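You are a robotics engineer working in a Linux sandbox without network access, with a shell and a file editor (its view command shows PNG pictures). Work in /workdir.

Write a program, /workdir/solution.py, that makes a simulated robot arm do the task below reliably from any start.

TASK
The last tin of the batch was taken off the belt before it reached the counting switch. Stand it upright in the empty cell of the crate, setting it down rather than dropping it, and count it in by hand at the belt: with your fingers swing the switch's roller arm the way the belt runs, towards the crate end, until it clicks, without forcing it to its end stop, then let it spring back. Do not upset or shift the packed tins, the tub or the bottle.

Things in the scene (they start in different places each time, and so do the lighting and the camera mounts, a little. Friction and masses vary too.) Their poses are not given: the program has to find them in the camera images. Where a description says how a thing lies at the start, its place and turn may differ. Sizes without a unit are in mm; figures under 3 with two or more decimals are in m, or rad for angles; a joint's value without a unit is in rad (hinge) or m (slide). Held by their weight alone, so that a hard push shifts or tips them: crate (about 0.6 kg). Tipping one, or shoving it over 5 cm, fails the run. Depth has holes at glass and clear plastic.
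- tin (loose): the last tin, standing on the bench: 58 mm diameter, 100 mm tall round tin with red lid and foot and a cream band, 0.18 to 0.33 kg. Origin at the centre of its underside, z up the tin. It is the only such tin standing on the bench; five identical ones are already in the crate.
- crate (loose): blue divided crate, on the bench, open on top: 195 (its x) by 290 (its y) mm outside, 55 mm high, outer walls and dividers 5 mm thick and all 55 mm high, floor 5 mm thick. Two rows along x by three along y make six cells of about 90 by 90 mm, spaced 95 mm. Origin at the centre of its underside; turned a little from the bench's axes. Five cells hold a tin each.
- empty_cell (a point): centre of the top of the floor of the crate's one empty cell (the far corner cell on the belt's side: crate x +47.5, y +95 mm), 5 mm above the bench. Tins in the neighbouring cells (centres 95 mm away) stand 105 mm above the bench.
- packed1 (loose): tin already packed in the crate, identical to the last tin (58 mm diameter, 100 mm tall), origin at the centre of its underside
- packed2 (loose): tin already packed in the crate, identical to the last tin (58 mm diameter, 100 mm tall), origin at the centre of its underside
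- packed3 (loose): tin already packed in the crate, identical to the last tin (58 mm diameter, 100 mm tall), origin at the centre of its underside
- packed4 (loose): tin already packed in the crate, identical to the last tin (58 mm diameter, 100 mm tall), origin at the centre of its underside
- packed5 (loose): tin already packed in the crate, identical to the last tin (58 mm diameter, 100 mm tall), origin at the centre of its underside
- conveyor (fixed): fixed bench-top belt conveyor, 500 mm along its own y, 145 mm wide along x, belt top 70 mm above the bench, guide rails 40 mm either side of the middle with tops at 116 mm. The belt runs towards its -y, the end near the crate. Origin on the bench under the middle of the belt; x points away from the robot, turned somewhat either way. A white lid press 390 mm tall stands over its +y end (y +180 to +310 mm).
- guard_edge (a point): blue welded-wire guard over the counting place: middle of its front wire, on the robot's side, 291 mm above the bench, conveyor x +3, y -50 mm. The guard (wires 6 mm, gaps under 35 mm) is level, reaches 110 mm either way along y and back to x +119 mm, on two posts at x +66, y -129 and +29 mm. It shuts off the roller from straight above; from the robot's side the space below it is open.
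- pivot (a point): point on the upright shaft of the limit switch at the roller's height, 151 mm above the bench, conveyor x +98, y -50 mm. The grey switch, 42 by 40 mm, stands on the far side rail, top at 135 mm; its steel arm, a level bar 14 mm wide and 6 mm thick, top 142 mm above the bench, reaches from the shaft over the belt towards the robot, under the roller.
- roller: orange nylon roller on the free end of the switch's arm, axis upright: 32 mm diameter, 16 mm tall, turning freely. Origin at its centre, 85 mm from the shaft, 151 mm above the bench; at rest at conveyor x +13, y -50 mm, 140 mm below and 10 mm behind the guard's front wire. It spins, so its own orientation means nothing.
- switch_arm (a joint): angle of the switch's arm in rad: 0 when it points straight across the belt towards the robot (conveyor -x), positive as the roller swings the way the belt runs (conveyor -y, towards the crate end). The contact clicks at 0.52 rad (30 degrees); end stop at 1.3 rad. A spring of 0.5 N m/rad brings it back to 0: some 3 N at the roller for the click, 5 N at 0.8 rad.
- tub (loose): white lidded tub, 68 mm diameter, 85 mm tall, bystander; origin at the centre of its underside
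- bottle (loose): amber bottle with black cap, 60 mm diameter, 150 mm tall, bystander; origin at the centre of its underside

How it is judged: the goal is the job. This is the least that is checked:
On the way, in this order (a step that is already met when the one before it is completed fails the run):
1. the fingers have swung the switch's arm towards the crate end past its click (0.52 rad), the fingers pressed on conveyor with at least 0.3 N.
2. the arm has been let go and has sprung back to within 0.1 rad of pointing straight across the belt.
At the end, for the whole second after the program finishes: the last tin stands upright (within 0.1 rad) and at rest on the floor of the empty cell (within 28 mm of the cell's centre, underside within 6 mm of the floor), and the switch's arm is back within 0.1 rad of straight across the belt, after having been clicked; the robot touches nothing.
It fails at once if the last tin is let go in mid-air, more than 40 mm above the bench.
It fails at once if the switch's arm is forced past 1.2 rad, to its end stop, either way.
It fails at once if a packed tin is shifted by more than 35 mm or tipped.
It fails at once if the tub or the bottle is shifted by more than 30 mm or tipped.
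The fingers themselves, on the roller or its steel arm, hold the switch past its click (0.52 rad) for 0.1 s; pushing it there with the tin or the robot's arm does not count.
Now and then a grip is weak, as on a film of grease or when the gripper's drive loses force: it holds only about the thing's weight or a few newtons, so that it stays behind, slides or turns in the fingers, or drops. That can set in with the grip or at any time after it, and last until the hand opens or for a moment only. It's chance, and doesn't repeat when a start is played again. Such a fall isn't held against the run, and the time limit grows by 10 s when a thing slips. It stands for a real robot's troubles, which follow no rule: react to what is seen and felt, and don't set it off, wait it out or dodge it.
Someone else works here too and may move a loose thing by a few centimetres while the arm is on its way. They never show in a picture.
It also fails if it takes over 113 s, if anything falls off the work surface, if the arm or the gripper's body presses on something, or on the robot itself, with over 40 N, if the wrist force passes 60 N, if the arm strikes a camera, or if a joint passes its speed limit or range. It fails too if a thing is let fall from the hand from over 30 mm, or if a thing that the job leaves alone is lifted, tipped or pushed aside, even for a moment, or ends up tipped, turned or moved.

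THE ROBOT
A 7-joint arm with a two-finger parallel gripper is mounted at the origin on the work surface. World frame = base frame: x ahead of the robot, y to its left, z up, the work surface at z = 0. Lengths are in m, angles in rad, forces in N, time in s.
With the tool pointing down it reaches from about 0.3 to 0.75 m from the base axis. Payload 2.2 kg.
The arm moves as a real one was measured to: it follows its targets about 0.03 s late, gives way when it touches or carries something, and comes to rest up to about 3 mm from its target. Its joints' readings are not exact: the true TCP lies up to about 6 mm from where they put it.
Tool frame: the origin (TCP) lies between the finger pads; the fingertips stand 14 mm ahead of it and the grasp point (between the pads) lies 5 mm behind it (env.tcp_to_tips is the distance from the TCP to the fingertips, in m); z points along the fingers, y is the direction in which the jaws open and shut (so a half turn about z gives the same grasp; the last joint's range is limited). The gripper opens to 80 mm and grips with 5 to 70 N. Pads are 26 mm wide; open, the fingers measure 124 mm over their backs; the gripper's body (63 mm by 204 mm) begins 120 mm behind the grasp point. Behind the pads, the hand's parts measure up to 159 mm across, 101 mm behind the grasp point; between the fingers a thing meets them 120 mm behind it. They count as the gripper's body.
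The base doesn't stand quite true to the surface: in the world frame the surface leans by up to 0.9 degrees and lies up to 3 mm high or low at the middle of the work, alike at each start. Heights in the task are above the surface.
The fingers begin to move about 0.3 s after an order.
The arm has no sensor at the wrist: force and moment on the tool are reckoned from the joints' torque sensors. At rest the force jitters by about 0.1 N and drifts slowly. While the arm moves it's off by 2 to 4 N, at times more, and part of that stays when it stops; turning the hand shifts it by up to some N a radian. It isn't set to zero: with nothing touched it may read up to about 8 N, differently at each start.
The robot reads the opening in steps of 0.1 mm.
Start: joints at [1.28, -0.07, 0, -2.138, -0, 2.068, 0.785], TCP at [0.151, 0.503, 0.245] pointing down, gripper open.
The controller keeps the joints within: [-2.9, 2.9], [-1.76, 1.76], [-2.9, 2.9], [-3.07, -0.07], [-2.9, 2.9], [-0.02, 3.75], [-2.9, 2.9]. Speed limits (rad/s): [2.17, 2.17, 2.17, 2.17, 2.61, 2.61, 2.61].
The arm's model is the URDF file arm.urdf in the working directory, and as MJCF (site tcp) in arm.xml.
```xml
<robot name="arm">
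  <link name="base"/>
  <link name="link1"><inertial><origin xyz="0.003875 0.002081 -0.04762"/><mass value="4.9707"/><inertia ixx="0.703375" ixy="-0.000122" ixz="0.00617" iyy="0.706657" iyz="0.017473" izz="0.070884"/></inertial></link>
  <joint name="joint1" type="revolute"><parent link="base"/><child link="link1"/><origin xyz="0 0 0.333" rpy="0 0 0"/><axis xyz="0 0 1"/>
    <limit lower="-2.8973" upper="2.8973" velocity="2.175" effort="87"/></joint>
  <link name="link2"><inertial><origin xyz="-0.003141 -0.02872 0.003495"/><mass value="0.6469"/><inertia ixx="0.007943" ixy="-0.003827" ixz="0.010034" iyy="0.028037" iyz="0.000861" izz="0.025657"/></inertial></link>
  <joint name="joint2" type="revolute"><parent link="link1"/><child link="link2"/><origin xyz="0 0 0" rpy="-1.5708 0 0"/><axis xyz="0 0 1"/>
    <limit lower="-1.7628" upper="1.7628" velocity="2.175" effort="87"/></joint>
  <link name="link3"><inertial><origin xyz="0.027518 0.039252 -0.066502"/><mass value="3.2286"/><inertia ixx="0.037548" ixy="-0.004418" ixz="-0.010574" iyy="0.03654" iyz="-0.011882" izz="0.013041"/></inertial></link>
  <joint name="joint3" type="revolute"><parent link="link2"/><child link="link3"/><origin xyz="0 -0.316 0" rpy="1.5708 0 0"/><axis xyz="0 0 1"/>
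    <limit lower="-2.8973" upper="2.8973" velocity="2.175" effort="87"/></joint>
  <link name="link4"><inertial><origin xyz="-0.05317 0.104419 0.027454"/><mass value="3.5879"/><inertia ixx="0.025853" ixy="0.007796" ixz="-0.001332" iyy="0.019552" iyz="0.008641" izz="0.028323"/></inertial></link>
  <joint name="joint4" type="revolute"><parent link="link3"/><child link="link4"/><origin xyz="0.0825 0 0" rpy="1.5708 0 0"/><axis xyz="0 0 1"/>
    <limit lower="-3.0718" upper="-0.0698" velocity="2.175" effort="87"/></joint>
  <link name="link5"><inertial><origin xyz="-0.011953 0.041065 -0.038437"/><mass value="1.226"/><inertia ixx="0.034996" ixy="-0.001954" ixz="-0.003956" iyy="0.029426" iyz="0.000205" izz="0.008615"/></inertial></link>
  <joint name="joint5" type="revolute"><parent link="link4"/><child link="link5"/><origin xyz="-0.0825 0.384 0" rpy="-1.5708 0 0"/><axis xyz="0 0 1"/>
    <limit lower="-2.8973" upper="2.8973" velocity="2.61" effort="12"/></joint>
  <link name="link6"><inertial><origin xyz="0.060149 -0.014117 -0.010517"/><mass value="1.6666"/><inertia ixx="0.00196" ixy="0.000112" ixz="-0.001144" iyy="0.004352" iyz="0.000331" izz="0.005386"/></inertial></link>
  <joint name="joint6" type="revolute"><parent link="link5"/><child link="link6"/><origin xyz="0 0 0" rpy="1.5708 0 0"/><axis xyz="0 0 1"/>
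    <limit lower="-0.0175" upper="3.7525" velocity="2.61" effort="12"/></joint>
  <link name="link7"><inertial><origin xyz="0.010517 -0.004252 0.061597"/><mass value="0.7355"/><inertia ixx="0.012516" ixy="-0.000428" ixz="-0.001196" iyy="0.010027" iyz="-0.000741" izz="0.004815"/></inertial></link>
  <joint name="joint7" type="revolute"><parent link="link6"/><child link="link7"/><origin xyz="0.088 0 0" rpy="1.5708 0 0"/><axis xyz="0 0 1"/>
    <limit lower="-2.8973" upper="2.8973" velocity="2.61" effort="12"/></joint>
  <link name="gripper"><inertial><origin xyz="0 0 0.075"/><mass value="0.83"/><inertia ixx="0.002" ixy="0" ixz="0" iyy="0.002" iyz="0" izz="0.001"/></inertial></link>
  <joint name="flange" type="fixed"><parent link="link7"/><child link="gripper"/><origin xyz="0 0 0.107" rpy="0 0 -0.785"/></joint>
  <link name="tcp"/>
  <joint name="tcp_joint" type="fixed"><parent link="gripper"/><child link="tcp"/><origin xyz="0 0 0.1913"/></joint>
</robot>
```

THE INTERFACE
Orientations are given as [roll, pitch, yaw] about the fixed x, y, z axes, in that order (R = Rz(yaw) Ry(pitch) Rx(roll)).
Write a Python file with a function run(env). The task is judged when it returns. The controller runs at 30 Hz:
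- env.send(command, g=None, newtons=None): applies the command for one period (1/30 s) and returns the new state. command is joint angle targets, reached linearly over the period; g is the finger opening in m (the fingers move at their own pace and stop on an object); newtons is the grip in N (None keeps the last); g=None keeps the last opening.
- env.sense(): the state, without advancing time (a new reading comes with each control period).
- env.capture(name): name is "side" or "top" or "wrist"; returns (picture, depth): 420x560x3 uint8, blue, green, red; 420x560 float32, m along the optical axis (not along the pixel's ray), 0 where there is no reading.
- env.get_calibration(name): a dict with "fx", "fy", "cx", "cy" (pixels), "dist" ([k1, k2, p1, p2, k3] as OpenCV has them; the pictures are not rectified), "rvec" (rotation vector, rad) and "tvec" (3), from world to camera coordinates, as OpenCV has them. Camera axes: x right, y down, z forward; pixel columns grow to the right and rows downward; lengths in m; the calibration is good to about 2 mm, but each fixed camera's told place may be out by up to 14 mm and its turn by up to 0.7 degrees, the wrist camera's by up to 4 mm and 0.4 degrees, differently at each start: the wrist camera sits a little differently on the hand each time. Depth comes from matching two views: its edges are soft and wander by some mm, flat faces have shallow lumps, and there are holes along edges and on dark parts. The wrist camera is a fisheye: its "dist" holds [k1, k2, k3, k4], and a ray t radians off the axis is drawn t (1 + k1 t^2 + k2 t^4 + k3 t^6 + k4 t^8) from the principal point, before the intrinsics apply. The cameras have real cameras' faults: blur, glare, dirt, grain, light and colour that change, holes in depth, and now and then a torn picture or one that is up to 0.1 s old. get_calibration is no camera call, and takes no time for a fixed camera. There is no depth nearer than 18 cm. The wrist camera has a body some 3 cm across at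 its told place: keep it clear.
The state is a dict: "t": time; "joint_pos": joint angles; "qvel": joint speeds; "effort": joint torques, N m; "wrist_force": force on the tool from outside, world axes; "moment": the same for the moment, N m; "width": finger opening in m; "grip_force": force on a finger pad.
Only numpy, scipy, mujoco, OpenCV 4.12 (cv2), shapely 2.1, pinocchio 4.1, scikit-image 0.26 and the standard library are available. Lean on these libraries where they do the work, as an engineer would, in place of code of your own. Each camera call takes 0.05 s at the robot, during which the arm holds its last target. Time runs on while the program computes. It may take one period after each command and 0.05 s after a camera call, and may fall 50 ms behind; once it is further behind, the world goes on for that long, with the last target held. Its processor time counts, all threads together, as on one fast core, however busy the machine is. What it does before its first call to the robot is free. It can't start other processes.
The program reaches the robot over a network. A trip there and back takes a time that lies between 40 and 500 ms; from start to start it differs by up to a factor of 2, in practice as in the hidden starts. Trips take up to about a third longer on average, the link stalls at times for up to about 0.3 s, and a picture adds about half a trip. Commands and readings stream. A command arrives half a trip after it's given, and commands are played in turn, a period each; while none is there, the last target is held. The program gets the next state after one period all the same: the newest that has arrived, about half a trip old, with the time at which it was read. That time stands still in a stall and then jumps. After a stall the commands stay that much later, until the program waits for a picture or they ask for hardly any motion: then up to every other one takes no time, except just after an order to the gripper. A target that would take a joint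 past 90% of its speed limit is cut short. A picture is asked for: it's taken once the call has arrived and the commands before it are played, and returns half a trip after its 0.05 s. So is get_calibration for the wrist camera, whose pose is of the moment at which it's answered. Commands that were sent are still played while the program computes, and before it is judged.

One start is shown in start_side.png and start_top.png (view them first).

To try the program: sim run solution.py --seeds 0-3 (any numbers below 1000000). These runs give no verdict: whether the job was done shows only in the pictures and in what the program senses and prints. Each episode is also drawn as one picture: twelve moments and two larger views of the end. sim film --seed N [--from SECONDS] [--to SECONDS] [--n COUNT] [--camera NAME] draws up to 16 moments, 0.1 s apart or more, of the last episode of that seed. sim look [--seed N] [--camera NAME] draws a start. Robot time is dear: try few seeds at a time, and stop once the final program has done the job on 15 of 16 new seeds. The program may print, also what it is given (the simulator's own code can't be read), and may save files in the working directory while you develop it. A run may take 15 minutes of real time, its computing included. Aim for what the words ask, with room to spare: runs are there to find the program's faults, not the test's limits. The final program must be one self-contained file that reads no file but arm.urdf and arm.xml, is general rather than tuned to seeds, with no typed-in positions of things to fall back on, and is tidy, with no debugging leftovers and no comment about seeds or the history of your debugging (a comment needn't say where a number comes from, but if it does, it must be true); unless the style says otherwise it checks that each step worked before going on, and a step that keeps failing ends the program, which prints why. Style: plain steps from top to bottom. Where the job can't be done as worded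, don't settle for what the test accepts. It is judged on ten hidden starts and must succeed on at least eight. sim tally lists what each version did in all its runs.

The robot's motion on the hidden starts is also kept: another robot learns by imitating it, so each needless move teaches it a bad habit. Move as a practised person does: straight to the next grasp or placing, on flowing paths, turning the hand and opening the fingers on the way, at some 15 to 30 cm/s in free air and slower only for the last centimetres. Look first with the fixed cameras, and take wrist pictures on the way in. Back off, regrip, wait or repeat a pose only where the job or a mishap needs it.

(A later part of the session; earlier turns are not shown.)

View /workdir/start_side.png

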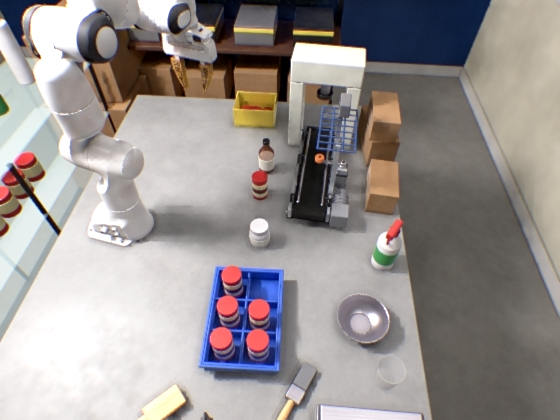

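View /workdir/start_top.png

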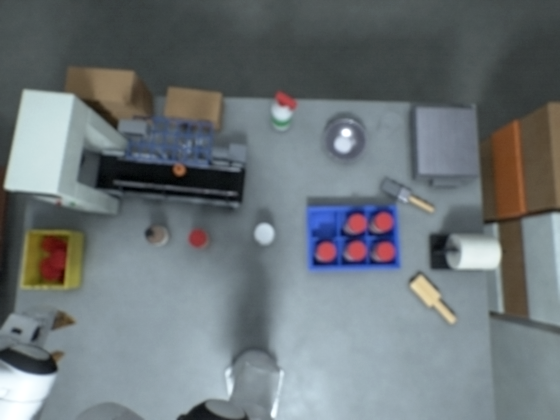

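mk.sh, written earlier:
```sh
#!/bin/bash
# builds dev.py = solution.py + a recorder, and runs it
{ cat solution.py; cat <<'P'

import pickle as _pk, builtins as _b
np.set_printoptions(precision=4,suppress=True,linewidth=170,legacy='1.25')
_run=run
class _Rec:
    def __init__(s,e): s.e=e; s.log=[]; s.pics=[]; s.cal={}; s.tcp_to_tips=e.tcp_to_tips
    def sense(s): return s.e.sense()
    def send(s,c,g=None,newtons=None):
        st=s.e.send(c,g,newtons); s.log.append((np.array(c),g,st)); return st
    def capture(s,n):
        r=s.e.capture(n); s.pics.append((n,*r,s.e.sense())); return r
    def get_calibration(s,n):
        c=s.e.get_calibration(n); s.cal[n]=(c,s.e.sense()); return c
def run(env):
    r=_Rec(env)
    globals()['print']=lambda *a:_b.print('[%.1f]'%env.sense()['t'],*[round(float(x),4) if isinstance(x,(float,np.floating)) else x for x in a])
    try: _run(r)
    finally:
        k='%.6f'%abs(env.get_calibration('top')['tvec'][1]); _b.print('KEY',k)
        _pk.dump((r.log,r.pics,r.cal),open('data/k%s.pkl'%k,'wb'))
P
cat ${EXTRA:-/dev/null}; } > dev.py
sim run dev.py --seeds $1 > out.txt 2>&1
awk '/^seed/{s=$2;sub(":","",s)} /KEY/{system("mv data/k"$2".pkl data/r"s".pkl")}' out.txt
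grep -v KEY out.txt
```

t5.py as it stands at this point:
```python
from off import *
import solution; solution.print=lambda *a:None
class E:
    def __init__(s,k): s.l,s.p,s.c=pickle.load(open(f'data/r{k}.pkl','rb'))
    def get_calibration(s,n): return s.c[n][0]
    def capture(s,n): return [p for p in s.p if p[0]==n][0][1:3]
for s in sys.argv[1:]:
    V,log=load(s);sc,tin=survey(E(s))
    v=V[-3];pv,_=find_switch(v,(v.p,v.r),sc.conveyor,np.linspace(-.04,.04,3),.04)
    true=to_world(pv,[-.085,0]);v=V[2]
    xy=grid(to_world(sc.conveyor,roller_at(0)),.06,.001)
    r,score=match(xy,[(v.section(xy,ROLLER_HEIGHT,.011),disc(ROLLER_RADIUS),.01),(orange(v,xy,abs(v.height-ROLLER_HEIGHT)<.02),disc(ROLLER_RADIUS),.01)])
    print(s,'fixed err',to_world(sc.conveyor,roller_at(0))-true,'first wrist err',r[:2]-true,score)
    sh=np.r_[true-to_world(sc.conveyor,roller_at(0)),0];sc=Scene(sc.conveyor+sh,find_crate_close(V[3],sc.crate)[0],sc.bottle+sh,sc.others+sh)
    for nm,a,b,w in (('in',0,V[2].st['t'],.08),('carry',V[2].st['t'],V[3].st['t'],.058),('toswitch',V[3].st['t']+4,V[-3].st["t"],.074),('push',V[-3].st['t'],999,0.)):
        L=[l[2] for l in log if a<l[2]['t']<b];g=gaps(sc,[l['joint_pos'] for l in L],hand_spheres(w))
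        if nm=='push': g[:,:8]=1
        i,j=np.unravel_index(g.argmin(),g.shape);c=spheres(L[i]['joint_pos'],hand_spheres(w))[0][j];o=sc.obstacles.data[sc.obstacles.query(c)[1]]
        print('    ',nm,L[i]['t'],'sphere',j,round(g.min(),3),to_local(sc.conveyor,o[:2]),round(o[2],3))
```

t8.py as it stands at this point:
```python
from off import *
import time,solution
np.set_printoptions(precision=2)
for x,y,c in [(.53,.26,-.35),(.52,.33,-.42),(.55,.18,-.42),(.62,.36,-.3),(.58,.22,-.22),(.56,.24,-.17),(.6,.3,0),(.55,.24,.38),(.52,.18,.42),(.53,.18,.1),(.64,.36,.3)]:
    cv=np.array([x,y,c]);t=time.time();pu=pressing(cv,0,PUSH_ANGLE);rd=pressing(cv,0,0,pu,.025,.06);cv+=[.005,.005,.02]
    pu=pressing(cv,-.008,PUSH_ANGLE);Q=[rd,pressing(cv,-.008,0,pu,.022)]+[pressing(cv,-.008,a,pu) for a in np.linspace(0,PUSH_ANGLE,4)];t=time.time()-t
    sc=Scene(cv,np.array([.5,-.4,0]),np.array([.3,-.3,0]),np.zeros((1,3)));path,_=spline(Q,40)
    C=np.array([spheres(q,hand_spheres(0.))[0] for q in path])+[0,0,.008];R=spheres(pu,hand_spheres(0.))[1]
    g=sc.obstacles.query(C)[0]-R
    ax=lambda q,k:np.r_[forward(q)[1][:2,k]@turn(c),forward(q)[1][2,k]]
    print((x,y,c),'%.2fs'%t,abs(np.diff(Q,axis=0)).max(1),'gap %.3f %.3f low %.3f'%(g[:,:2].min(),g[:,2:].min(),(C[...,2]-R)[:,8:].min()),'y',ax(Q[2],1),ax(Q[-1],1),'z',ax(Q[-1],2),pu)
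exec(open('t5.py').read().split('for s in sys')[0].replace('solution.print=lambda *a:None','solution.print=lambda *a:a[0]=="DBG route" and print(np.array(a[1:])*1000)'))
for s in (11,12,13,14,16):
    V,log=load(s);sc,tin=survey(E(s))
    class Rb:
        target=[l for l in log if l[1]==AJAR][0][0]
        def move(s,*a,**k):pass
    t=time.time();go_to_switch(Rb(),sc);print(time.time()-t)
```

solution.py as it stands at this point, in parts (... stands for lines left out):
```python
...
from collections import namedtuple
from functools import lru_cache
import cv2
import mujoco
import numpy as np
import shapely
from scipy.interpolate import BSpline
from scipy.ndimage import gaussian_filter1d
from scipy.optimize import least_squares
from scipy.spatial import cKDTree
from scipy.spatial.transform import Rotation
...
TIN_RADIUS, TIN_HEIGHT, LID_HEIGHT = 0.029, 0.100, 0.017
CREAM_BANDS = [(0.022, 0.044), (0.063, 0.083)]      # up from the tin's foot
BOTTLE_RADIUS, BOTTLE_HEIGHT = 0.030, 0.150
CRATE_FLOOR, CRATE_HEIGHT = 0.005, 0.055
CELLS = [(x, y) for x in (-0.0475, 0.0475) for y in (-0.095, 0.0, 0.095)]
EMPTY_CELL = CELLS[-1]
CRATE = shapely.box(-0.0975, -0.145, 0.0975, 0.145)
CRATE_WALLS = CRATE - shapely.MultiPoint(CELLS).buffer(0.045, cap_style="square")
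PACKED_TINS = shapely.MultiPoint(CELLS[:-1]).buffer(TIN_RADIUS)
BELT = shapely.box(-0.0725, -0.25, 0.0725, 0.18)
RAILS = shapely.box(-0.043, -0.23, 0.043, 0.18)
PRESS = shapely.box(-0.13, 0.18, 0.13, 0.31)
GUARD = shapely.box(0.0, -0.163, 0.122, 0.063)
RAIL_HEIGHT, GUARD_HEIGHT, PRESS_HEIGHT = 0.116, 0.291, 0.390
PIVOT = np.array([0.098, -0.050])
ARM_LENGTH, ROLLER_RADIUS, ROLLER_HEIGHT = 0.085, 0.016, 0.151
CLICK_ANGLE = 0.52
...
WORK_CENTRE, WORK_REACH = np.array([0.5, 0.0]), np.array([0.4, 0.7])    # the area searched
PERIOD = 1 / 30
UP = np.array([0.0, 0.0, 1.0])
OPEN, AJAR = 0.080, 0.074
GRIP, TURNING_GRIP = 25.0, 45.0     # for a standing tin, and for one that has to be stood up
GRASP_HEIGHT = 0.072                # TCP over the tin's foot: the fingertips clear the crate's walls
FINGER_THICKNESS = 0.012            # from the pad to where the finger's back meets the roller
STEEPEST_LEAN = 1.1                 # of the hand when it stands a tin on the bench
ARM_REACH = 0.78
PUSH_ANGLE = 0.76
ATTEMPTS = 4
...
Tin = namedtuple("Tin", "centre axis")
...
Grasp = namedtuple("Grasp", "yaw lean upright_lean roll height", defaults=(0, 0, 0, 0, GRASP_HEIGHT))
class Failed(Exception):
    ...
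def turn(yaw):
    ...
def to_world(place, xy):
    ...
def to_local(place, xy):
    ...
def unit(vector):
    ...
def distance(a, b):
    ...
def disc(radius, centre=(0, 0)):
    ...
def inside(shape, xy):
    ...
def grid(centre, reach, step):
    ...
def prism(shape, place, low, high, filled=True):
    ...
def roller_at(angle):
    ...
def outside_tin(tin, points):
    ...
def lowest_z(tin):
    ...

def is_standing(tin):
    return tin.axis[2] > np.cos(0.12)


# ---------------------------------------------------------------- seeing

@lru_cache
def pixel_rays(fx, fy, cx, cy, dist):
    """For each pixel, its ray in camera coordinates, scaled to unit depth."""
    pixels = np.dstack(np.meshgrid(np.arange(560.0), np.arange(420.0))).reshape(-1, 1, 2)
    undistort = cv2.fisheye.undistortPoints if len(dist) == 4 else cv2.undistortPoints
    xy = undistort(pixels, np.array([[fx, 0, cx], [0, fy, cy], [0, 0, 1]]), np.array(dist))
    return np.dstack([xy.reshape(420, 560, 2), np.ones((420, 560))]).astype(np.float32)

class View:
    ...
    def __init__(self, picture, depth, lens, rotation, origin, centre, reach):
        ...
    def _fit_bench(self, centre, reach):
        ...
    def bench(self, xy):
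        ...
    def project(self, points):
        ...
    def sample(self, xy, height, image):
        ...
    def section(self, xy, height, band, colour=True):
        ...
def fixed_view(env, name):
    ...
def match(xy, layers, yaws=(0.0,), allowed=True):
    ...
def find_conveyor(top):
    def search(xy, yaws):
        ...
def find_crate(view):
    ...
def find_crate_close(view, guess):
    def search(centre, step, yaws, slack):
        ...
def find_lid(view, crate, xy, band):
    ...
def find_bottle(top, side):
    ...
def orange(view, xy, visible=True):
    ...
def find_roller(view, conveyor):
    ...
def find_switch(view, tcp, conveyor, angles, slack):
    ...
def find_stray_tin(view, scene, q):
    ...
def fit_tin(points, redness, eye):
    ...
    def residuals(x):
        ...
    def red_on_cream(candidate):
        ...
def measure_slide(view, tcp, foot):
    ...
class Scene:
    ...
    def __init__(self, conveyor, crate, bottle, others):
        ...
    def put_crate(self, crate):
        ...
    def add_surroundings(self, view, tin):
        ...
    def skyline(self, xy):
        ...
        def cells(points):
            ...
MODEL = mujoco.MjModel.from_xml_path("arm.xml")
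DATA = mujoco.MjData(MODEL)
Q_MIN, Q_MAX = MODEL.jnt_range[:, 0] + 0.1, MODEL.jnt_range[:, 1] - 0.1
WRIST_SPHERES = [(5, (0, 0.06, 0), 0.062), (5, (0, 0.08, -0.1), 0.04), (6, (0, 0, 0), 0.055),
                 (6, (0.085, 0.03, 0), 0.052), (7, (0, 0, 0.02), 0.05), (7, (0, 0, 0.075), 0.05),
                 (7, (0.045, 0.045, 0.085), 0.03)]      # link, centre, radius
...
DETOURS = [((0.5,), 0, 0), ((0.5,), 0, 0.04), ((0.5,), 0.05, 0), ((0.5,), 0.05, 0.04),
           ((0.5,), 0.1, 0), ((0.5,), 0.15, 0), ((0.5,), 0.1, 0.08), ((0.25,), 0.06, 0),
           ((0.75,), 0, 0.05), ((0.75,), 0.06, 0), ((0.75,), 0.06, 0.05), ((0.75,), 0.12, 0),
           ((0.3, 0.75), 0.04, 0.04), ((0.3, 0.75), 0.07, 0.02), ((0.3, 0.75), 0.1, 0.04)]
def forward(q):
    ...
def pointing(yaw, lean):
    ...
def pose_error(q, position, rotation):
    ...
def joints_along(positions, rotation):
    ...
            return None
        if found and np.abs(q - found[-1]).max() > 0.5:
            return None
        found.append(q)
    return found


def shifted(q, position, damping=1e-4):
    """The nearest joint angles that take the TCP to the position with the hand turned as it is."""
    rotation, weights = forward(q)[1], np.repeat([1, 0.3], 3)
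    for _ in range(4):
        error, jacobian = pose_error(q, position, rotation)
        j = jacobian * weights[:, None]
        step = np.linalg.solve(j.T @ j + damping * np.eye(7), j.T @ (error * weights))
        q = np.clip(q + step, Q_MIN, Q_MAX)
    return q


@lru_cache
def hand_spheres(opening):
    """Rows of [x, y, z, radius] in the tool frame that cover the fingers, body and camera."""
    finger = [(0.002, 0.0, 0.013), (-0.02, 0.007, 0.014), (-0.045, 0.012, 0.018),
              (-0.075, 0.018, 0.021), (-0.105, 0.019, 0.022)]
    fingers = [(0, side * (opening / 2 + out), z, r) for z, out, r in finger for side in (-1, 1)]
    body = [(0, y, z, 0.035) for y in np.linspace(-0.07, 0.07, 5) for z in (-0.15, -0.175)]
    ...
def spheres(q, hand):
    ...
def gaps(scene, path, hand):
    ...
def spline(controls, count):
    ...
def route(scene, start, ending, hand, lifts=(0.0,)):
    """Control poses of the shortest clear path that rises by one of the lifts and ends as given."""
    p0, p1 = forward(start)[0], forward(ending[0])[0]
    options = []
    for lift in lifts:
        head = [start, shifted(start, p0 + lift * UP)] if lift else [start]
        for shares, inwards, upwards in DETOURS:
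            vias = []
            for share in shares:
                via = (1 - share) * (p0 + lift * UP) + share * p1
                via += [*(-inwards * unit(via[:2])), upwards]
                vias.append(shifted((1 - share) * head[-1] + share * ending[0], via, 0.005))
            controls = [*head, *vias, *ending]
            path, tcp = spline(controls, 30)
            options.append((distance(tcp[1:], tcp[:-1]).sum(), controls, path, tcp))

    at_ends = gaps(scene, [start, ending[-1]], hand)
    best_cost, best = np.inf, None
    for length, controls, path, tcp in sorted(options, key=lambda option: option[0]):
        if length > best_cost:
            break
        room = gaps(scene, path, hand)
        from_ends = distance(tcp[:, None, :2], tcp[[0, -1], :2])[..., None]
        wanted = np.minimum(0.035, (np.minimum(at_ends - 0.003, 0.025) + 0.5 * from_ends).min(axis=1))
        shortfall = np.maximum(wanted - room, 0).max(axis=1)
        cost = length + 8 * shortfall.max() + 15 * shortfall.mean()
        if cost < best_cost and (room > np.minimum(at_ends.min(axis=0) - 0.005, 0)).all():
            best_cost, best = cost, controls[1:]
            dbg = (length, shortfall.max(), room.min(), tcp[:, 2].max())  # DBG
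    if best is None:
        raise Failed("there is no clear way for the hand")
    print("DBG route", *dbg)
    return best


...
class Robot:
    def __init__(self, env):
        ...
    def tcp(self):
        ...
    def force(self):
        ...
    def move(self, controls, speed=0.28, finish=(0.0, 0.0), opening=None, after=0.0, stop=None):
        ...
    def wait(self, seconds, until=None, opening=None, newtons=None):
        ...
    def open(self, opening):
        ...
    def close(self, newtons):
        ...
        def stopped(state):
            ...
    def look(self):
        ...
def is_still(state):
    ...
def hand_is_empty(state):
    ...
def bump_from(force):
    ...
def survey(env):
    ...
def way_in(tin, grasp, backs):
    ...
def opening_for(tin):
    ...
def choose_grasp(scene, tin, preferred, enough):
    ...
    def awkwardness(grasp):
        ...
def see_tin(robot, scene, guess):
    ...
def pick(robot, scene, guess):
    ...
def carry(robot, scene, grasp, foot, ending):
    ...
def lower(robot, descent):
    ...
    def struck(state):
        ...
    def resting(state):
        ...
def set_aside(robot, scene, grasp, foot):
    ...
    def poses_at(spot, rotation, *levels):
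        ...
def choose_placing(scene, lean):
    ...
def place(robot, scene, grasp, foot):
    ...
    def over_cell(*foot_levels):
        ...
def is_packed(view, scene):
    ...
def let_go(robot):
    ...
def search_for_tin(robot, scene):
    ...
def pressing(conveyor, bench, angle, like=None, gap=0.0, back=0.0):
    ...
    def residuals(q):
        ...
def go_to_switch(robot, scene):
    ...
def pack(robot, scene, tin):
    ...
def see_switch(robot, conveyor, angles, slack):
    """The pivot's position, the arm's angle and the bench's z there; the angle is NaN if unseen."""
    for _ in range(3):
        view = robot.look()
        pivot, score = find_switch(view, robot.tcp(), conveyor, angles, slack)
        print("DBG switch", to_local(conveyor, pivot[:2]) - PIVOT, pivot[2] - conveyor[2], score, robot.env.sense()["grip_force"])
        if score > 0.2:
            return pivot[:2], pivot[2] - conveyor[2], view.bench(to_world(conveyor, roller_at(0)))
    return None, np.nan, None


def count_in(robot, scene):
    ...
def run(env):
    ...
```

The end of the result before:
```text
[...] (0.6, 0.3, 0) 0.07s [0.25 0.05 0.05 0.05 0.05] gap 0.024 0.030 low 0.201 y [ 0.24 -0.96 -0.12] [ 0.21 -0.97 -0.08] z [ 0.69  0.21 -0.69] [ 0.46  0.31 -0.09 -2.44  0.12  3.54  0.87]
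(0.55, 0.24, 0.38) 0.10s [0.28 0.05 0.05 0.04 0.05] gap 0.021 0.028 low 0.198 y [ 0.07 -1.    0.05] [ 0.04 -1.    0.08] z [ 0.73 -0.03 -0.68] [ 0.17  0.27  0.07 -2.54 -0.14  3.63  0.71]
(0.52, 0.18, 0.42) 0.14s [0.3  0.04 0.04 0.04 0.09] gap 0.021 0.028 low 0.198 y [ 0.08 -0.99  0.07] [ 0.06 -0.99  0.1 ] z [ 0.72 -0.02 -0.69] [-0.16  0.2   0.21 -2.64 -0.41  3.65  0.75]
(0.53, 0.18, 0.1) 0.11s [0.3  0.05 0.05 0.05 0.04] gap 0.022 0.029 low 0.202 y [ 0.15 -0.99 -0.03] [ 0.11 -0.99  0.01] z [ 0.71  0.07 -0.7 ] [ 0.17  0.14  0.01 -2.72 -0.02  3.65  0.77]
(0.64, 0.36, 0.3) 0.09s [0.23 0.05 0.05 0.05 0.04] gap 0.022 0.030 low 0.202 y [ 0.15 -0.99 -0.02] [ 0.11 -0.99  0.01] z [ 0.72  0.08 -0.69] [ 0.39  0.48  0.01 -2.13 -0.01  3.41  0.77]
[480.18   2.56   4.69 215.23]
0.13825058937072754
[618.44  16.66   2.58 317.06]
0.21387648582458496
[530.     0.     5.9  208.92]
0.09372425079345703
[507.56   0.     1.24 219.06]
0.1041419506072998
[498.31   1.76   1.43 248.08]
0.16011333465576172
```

```bash
cd /workdir; cat > t9.py <<'E'
import solution
exec(open('t5.py').read().split('for s in sys')[0].replace('solution.print=lambda *a:None','solution.print=lambda *a:a[0]=="DBG route" and print(np.array(a[1:])*1000)'))
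solution.DETOURS+=[((0.3,0.75),0.14,0.04),((0.5,),0.2,0.04)]
for s in (12,):
    V,log=load(s);sc,tin=survey(E(s));sc.put_crate(find_crate_close(V[3],sc.crate)[0])
    class Rb:
        target=[l for l in log if l[1]==AJAR][0][0]
        def move(s,c,**k):
            path,tcp=spline([s.target,*c],30);g=gaps(sc,path,hand_spheres(AJAR))
            for q,p,r in list(zip(path,tcp,g))[::2]:
                o=sc.obstacles.data[sc.obstacles.query(spheres(q,hand_spheres(AJAR))[0][r.argmin()])[1]]
                print(p,r.argmin(),round(r.min(),3),to_local(sc.conveyor,o[:2]),round(o[2],3),q.round(2))
    go_to_switch(Rb(),sc)
E
python3 t9.py
```

```text
[753.4685   0.9384   8.6975 380.6484]
[ 0.4891 -0.1254  0.068 ] 0 0.009 [ 0.1198 -0.3306] 0.055 [-0.25  0.15 -0.   -2.38 -0.    2.53  1.48]
[ 0.4905 -0.1242  0.1161] 1 0.028 [ 0.0438 -0.404 ] 0.105 [-0.25  0.05 -0.   -2.36  0.    2.42  1.48]
[ 0.4816 -0.1169  0.1603] 0 0.045 [ 0.0387 -0.3785] 0.105 [-0.23 -0.07 -0.01 -2.38  0.01  2.33  1.46]
[ 0.4637 -0.1038  0.1972] 0 0.045 [ 0.0387 -0.3785] 0.105 [-0.21 -0.2  -0.02 -2.43  0.03  2.28  1.43]
[ 0.4385 -0.0855  0.2235] 0 0.045 [ 0.0293 -0.3691] 0.105 [-0.18 -0.35 -0.03 -2.52  0.05  2.25  1.38]
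[ 0.4082 -0.0627  0.2367] 0 0.045 [ 0.0171 -0.364 ] 0.105 [-0.15 -0.53 -0.05 -2.64  0.07  2.25  1.33]
[ 0.3849 -0.0357  0.2452] 0 0.045 [-0.1067 -0.3143] 0.15 [-0.11 -0.69 -0.05 -2.76  0.11  2.27  1.27]
[ 0.3727 -0.0063  0.2573] 0 0.045 [ 0.    -0.163] 0.291 [-0.07 -0.84 -0.04 -2.85  0.16  2.3   1.21]
[0.3691 0.0242 0.2766] 0 0.045 [ 0.    -0.163] 0.291 [-0.03 -0.97 -0.01 -2.92  0.23  2.33  1.15]
[0.3708 0.056  0.3055] 0 0.045 [ 0.    -0.163] 0.291 [ 0.01 -1.09  0.05 -2.95  0.31  2.37  1.09]
[0.3744 0.0913 0.3444] 0 0.045 [ 0.    -0.163] 0.291 [ 0.06 -1.18  0.11 -2.96  0.4   2.41  1.04]
[0.3853 0.1339 0.3733] 0 0.045 [ 0.     -0.1433] 0.291 [ 0.15 -1.16  0.15 -2.96  0.5   2.53  0.97]
[0.4063 0.1815 0.3806] 0 0.045 [-0.     -0.0844] 0.291 [ 0.29 -1.02  0.14 -2.94  0.6   2.74  0.9 ]
[0.4361 0.227  0.347 ] 0 0.045 [ 0.     -0.0353] 0.291 [ 0.5  -0.75  0.08 -2.9   0.69  3.04  0.83]
[0.4609 0.2548 0.2541] 1 0.037 [ 0.0096 -0.0717] 0.249 [ 0.76 -0.35 -0.03 -2.86  0.78  3.43  0.75]
```

```bash
cd /workdir; python3 - <<'E'
s=open('solution.py').read()
i=s.index('def shifted');j=s.index('@lru_cache\ndef hand_spheres')
s=s[:i]+'''def shifted(q, position, damping=1e-4, steadiness=0.3):
    """The nearest joint angles that take the TCP to the position, turning the hand but little."""
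    rotation, weights = forward(q)[1], np.repeat([1, steadiness], 3)
    free = np.ones(7, bool)
    for _ in range(4):
        error, jacobian = pose_error(q, position, rotation)
        j = jacobian * weights[:, None] * free
        q = q + np.linalg.solve(j.T @ j + damping * np.eye(7), j.T @ (error * weights))
        free &= (Q_MIN < q) & (q < Q_MAX)
        q = np.clip(q, Q_MIN, Q_MAX)
    return q


'''+s[j:]
s=s.replace('via, 0.005))','via, 0.002, 0.12))')
open('solution.py','w').write(s)
E
sed -i '/^solution.DETOURS/d; s/in (12,)/in (12,14)/' t9.py; python3 t9.py
```

```text
[504.4893   4.3565   8.6975 215.4817]
[ 0.4891 -0.1254  0.068 ] 0 0.009 [ 0.1198 -0.3306] 0.055 [-0.25  0.15 -0.   -2.38 -0.    2.53  1.48]
[ 0.4919 -0.124   0.1141] 1 0.028 [ 0.1027 -0.4445] 0.105 [-0.25  0.06 -0.   -2.36  0.    2.42  1.47]
[ 0.4878 -0.1163  0.1529] 1 0.044 [ 0.0438 -0.404 ] 0.105 [-0.23 -0.04 -0.01 -2.36  0.01  2.35  1.45]
[ 0.4788 -0.1027  0.1824] 0 0.045 [ 0.0387 -0.3785] 0.105 [-0.2  -0.14 -0.02 -2.4   0.03  2.31  1.42]
[ 0.4663 -0.0841  0.2014] 0 0.045 [ 0.0293 -0.3691] 0.105 [-0.17 -0.24 -0.04 -2.47  0.06  2.32  1.37]
[ 0.4511 -0.0614  0.2096] 0 0.045 [ 0.043 -0.23 ] 0.116 [-0.12 -0.35 -0.06 -2.57  0.09  2.36  1.31]
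[ 0.4384 -0.0338  0.2122] 0 0.045 [ 0.0334 -0.23  ] 0.116 [-0.07 -0.44 -0.06 -2.66  0.14  2.42  1.24]
[ 0.4303 -0.0027  0.2135] 0 0.045 [ 0.0143 -0.23  ] 0.116 [-0.02 -0.52 -0.05 -2.75  0.22  2.48  1.16]
[0.4255 0.0296 0.2143] 6 0.045 [ 0.    -0.163] 0.291 [ 0.02 -0.57 -0.02 -2.81  0.31  2.54  1.06]
[0.4231 0.0616 0.2151] 4 0.032 [ 0.    -0.163] 0.291 [ 0.05 -0.61  0.03 -2.87  0.43  2.61  0.96]
[0.4227 0.0925 0.2155] 4 0.035 [ 0.    -0.163] 0.291 [ 0.09 -0.62  0.1  -2.9   0.56  2.69  0.85]
[0.4282 0.1232 0.2143] 0 0.045 [-0.     -0.1335] 0.291 [ 0.17 -0.59  0.13 -2.92  0.68  2.81  0.76]
[0.4382 0.1555 0.2109] 0 0.045 [ 0.0096 -0.0819] 0.254 [ 0.31 -0.51  0.12 -2.92  0.76  2.98  0.7 ]
[0.45   0.1904 0.204 ] 1 0.034 [ 0.014  -0.1301] 0.173 [ 0.51 -0.39  0.07 -2.9   0.81  3.21  0.68]
[0.4609 0.2296 0.1957] 1 0.031 [ 0.0092 -0.0701] 0.186 [ 0.76 -0.21 -0.04 -2.86  0.83  3.49  0.69]
[508.8437   0.       7.8963 217.2405]
[ 0.6028 -0.1639  0.0672] 1 0.008 [ 0.1019 -0.4183] 0.055 [-0.27  0.44  0.   -1.93 -0.    2.37  1.2 ]
[ 0.6045 -0.1625  0.0996] 3 0.025 [ 0.1188 -0.4326] 0.105 [-0.26  0.39 -0.   -1.92  0.    2.31  1.2 ]
[ 0.6022 -0.1563  0.1299] 1 0.032 [ 0.0555 -0.3991] 0.105 [-0.25  0.33 -0.   -1.93  0.01  2.27  1.19]
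[ 0.5962 -0.1455  0.157 ] 0 0.045 [ 0.117  -0.3139] 0.055 [-0.24  0.25 -0.01 -1.97  0.01  2.25  1.18]
[ 0.5863 -0.1304  0.1802] 0 0.045 [ 0.043 -0.23 ] 0.116 [-0.22  0.17 -0.01 -2.03  0.02  2.26  1.17]
[ 0.5725 -0.1116  0.1985] 0 0.045 [ 0.043 -0.23 ] 0.116 [-0.19  0.07 -0.01 -2.12  0.03  2.29  1.15]
[ 0.554  -0.0898  0.211 ] 0 0.045 [ 0.043 -0.23 ] 0.116 [-0.15 -0.03 -0.02 -2.23  0.05  2.34  1.13]
[ 0.5305 -0.0657  0.217 ] 0 0.045 [ 0.0334 -0.23  ] 0.116 [-0.11 -0.15 -0.03 -2.37  0.06  2.41  1.1 ]
[ 0.5062 -0.0399  0.2158] 6 0.04 [ 0.    -0.163] 0.291 [-0.06 -0.26 -0.04 -2.51  0.08  2.5   1.07]
[ 0.4921 -0.0117  0.2103] 6 0.037 [ 0.    -0.163] 0.291 [-0.   -0.34 -0.04 -2.64  0.11  2.62  1.04]
[0.4873 0.0188 0.2039] 0 0.045 [ 0.023 -0.12 ] 0.24 [ 0.07 -0.38 -0.05 -2.73  0.14  2.75  1.01]
[0.4897 0.052  0.1989] 0 0.045 [ 0.0172 -0.1099] 0.241 [ 0.15 -0.37 -0.05 -2.8   0.17  2.91  0.99]
[0.4975 0.0887 0.196 ] 0 0.045 [ 0.0172 -0.1099] 0.241 [ 0.25 -0.33 -0.05 -2.84  0.21  3.08  0.97]
[0.5083 0.1303 0.195 ] 0 0.045 [ 0.0195 -0.0554] 0.188 [ 0.35 -0.25 -0.04 -2.85  0.25  3.28  0.94]
[0.5189 0.1787 0.1945] 0 0.045 [ 0.0147 -0.0261] 0.236 [ 0.47 -0.13 -0.04 -2.83  0.3   3.5   0.93]
```

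```bash
cd /workdir; sed -i 's/%22+12/%30+42/' drop.py; EXTRA=drop.py ./mk.sh 12-15 | grep -v -e survey -e bottle -e 'DBG arc' -e 'DBG switch' -e placing
```

```text
seed 12: ran (21.76 s, 1.21 s of it while the program computed)
  peaks (forces smoothed over 0.04 s; joint_speed as a share of its limit): {'wrist_N': 6.02, 'joint_speed': 0.67}
  printed:
    [2.0] DBG grasp -0.6 0 0 0 0.072 (0.024, 0.045)
    [2.0] DBG route 0.2485 0.0 0.045 0.2443
    [4.6] DBG lid [0.3295 0.3832 0.05  ] [0.3328 0.3824 0.    ] 0.9343
    [4.7] DBG grasp -0.6 0 0 0 0.072 (0.045, 0.045)
    [6.9] DBG grip 0.0559 24.9551
    [7.0] DBG route 0.6493 0.0 -0.0096 0.2267
    [10.8] The tin is not in the hand; looking for it.
    [11.8] DBG recover wrist Tin(centre=array([ 0.4897, -0.1155,  0.0512]), axis=array([ 0.012 , -0.0026,  0.9999]))
    [11.9] DBG route 0.3953 0.0037 0.0289 0.2247
    [20.2] The tin is packed and counted in: the switch swung to 0.81 rad and came back.
seed 13: ran (30.38 s, 1.21 s of it while the program computed)
  peaks (forces smoothed over 0.04 s; joint_speed as a share of its limit): {'wrist_N': 7.01, 'joint_speed': 0.63}; upsets: ['tin was moved 32 mm at 4.2 s']
  printed:
    [1.7] DBG grasp 0.0 0 0 0 0.072 (0.045, 0.045)
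    [1.7] DBG route 0.701 0.0 0.045 0.2519
    [5.5] DBG lid [ 0.442  -0.1056  0.05  ] [ 0.4222 -0.133   0.    ] 0.8636
    [5.5] DBG grasp 0.0 0 0 0 0.072 (0.045, 0.045)
    [5.5] DBG route 0.1093 0.0 0.045 0.152
    [7.8] DBG grip 0.0557 24.9991
    [7.8] DBG route 0.3542 0.0 -0.0037 0.2229
    [10.4] DBG crate [ 0.616  -0.1896 -0.2192] [ 0.6139 -0.1931 -0.2035] 0.3688
    [10.4] DBG slide 0.036 2500.0
    [10.7] DBG down -0.1501 0
    [10.7] The tin is not in the hand; looking for it.
    [11.5] DBG recover wrist Tin(centre=array([ 0.6911, -0.0065,  0.045 ]), axis=array([0.0323, 0.0154, 0.9994]))
    [11.5] DBG grasp -1.2 0 0 0 0.072 (0.021, 0.037)
    [11.6] DBG route 0.1335 0.0015 0.0335 0.2037
    [13.3] DBG lid [ 0.6911 -0.0065  0.045 ] [ 0.6922 -0.008   0.    ] 0.732
    [13.3] DBG grasp -1.2 0 0 0 0.072 (0.019, 0.037)
    [15.4] DBG grip 0.0559 24.9582
    [15.4] DBG route 0.1993 0.0 -0.0082 0.2063
    [17.4] DBG crate [ 0.6139 -0.1931 -0.2035] [ 0.6143 -0.1934 -0.2025] 0.3451
    [17.4] DBG slide -0.002 3041.0
    [19.3] DBG down 5.0106 0
    [20.2] DBG route 0.5279 0.0 0.0071 0.2103
    [23.5] DBG packed [0.0075 0.01  ] 0.7387
    [28.9] The tin is packed and counted in: the switch swung to 0.82 rad and came back.
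seed 14: ran (45.01 s, 1.48 s of it while the program computed)
  peaks (forces smoothed over 0.04 s; joint_speed as a share of its limit): {'wrist_N': 9.04, 'joint_speed': 0.66}
  printed:
    [1.9] DBG grasp 0.8 0 0 0 0.072 (0.044, 0.045)
    [1.9] DBG route 0.2839 0.0 0.045 0.2443
    [4.2] DBG lid [0.3755 0.3872 0.05  ] [0.378  0.3799 0.    ] 0.931
    [4.3] DBG grasp 0.8 0 0 0 0.072 (0.045, 0.045)
    [6.6] DBG grip 0.0557 25.0
    [6.7] DBG route 0.7625 0.001 -0.0099 0.2719
    [10.1] The tin is not in the hand; looking for it.
    [11.0] DBG recover wrist Tin(centre=array([ 0.2521, -0.2477,  0.0269]), axis=array([-0.6673, -0.7448, -0.0035]))
    [11.0] DBG route 0.4224 0.0 0.045 0.2211
    [13.9] DBG lid [ 0.2521 -0.2477  0.0269] [ 0.1572 -0.3308  0.    ] 0.0823
    [14.0] DBG stray Tin(centre=array([ 0.2554, -0.2483,  0.0273]), axis=array([-0.6646, -0.7472, -0.0055]))
    [14.0] DBG grasp 0.8438 0.7763 -0.8 0 0.055 (0.018, 0.045)
    [14.0] DBG route 0.1899 0.0 0.0179 0.1869
    [18.2] DBG grip 0.0553 45.0001
    [18.2] The tin has fallen over; standing it up.
    [18.3] DBG aside [ 0.35 -0.25] True [-0.2992 -0.3829  0.     -2.8269 -1.2357  2.3701 -0.2227]
    [18.3] DBG route 0.3095 0.0 0.0044 0.1673
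    [22.6] DBG down 11.2053 0
    [24.5] DBG grasp 0.0 0 0 0 0.072 (0.045, 0.045)
    [24.5] DBG route 0.0625 0.0 0.045 0.1807
    [26.8] DBG lid [ 0.35   -0.25    0.0485] [ 0.3485 -0.2471  0.    ] 0.9304
    [26.8] DBG grasp 0.0 0 0 0 0.072 (0.045, 0.045)
    [29.0] DBG grip 0.0557 25.0001
    [29.0] DBG route 0.36 0.0 -0.0046 0.2304
    [31.7] DBG crate [ 0.5625 -0.2547  0.104 ] [ 0.5629 -0.2627  0.0801] 0.3778
    [31.7] DBG slide 0.0 3501.0
    [33.6] DBG down 7.1719 0
    [34.5] DBG route 0.5064 0.0 0.0088 0.2172
    [37.6] DBG packed [0.0006 0.0139] 0.6811
    [43.5] The tin is packed and counted in: the switch swung to 0.81 rad and came back.
seed 15: ran (21.82 s, 1.0 s of it while the program computed)
  peaks (forces smoothed over 0.04 s; joint_speed as a share of its limit): {'wrist_N': 8.56, 'joint_speed': 0.43}
  printed:
    [2.1] DBG grasp 0.0 0 0 0 0.072 (0.037, 0.045)
    [2.2] DBG route 0.4873 0.0 0.045 0.2443
    [5.3] DBG lid [0.4863 0.1843 0.05  ] [0.4899 0.1861 0.    ] 0.9276
    [5.3] DBG grasp 0.0 0 0 0 0.072 (0.04, 0.042)
    [7.8] DBG grip 0.0557 24.9924
    [7.8] DBG route 0.4845 0.0 -0.0045 0.221
    [11.1] The tin is not in the hand; looking for it.
    [12.1] DBG recover wrist Tin(centre=array([ 0.5695, -0.1873,  0.0543]), axis=array([ 0.0098, -0.0087,  0.9999]))
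    [12.1] DBG route 0.4578 0.0 0.0322 0.2084
    [20.3] The tin is packed and counted in: the switch swung to 0.74 rad and came back.
seed 12 drawn, picture: /workdir/pics/film_40_12.png
seed 13 drawn, picture: /workdir/pics/film_40_13.png
seed 14 drawn, picture: /workdir/pics/film_40_14.png
seed 15 drawn, picture: /workdir/pics/film_40_15.png
4 run
```

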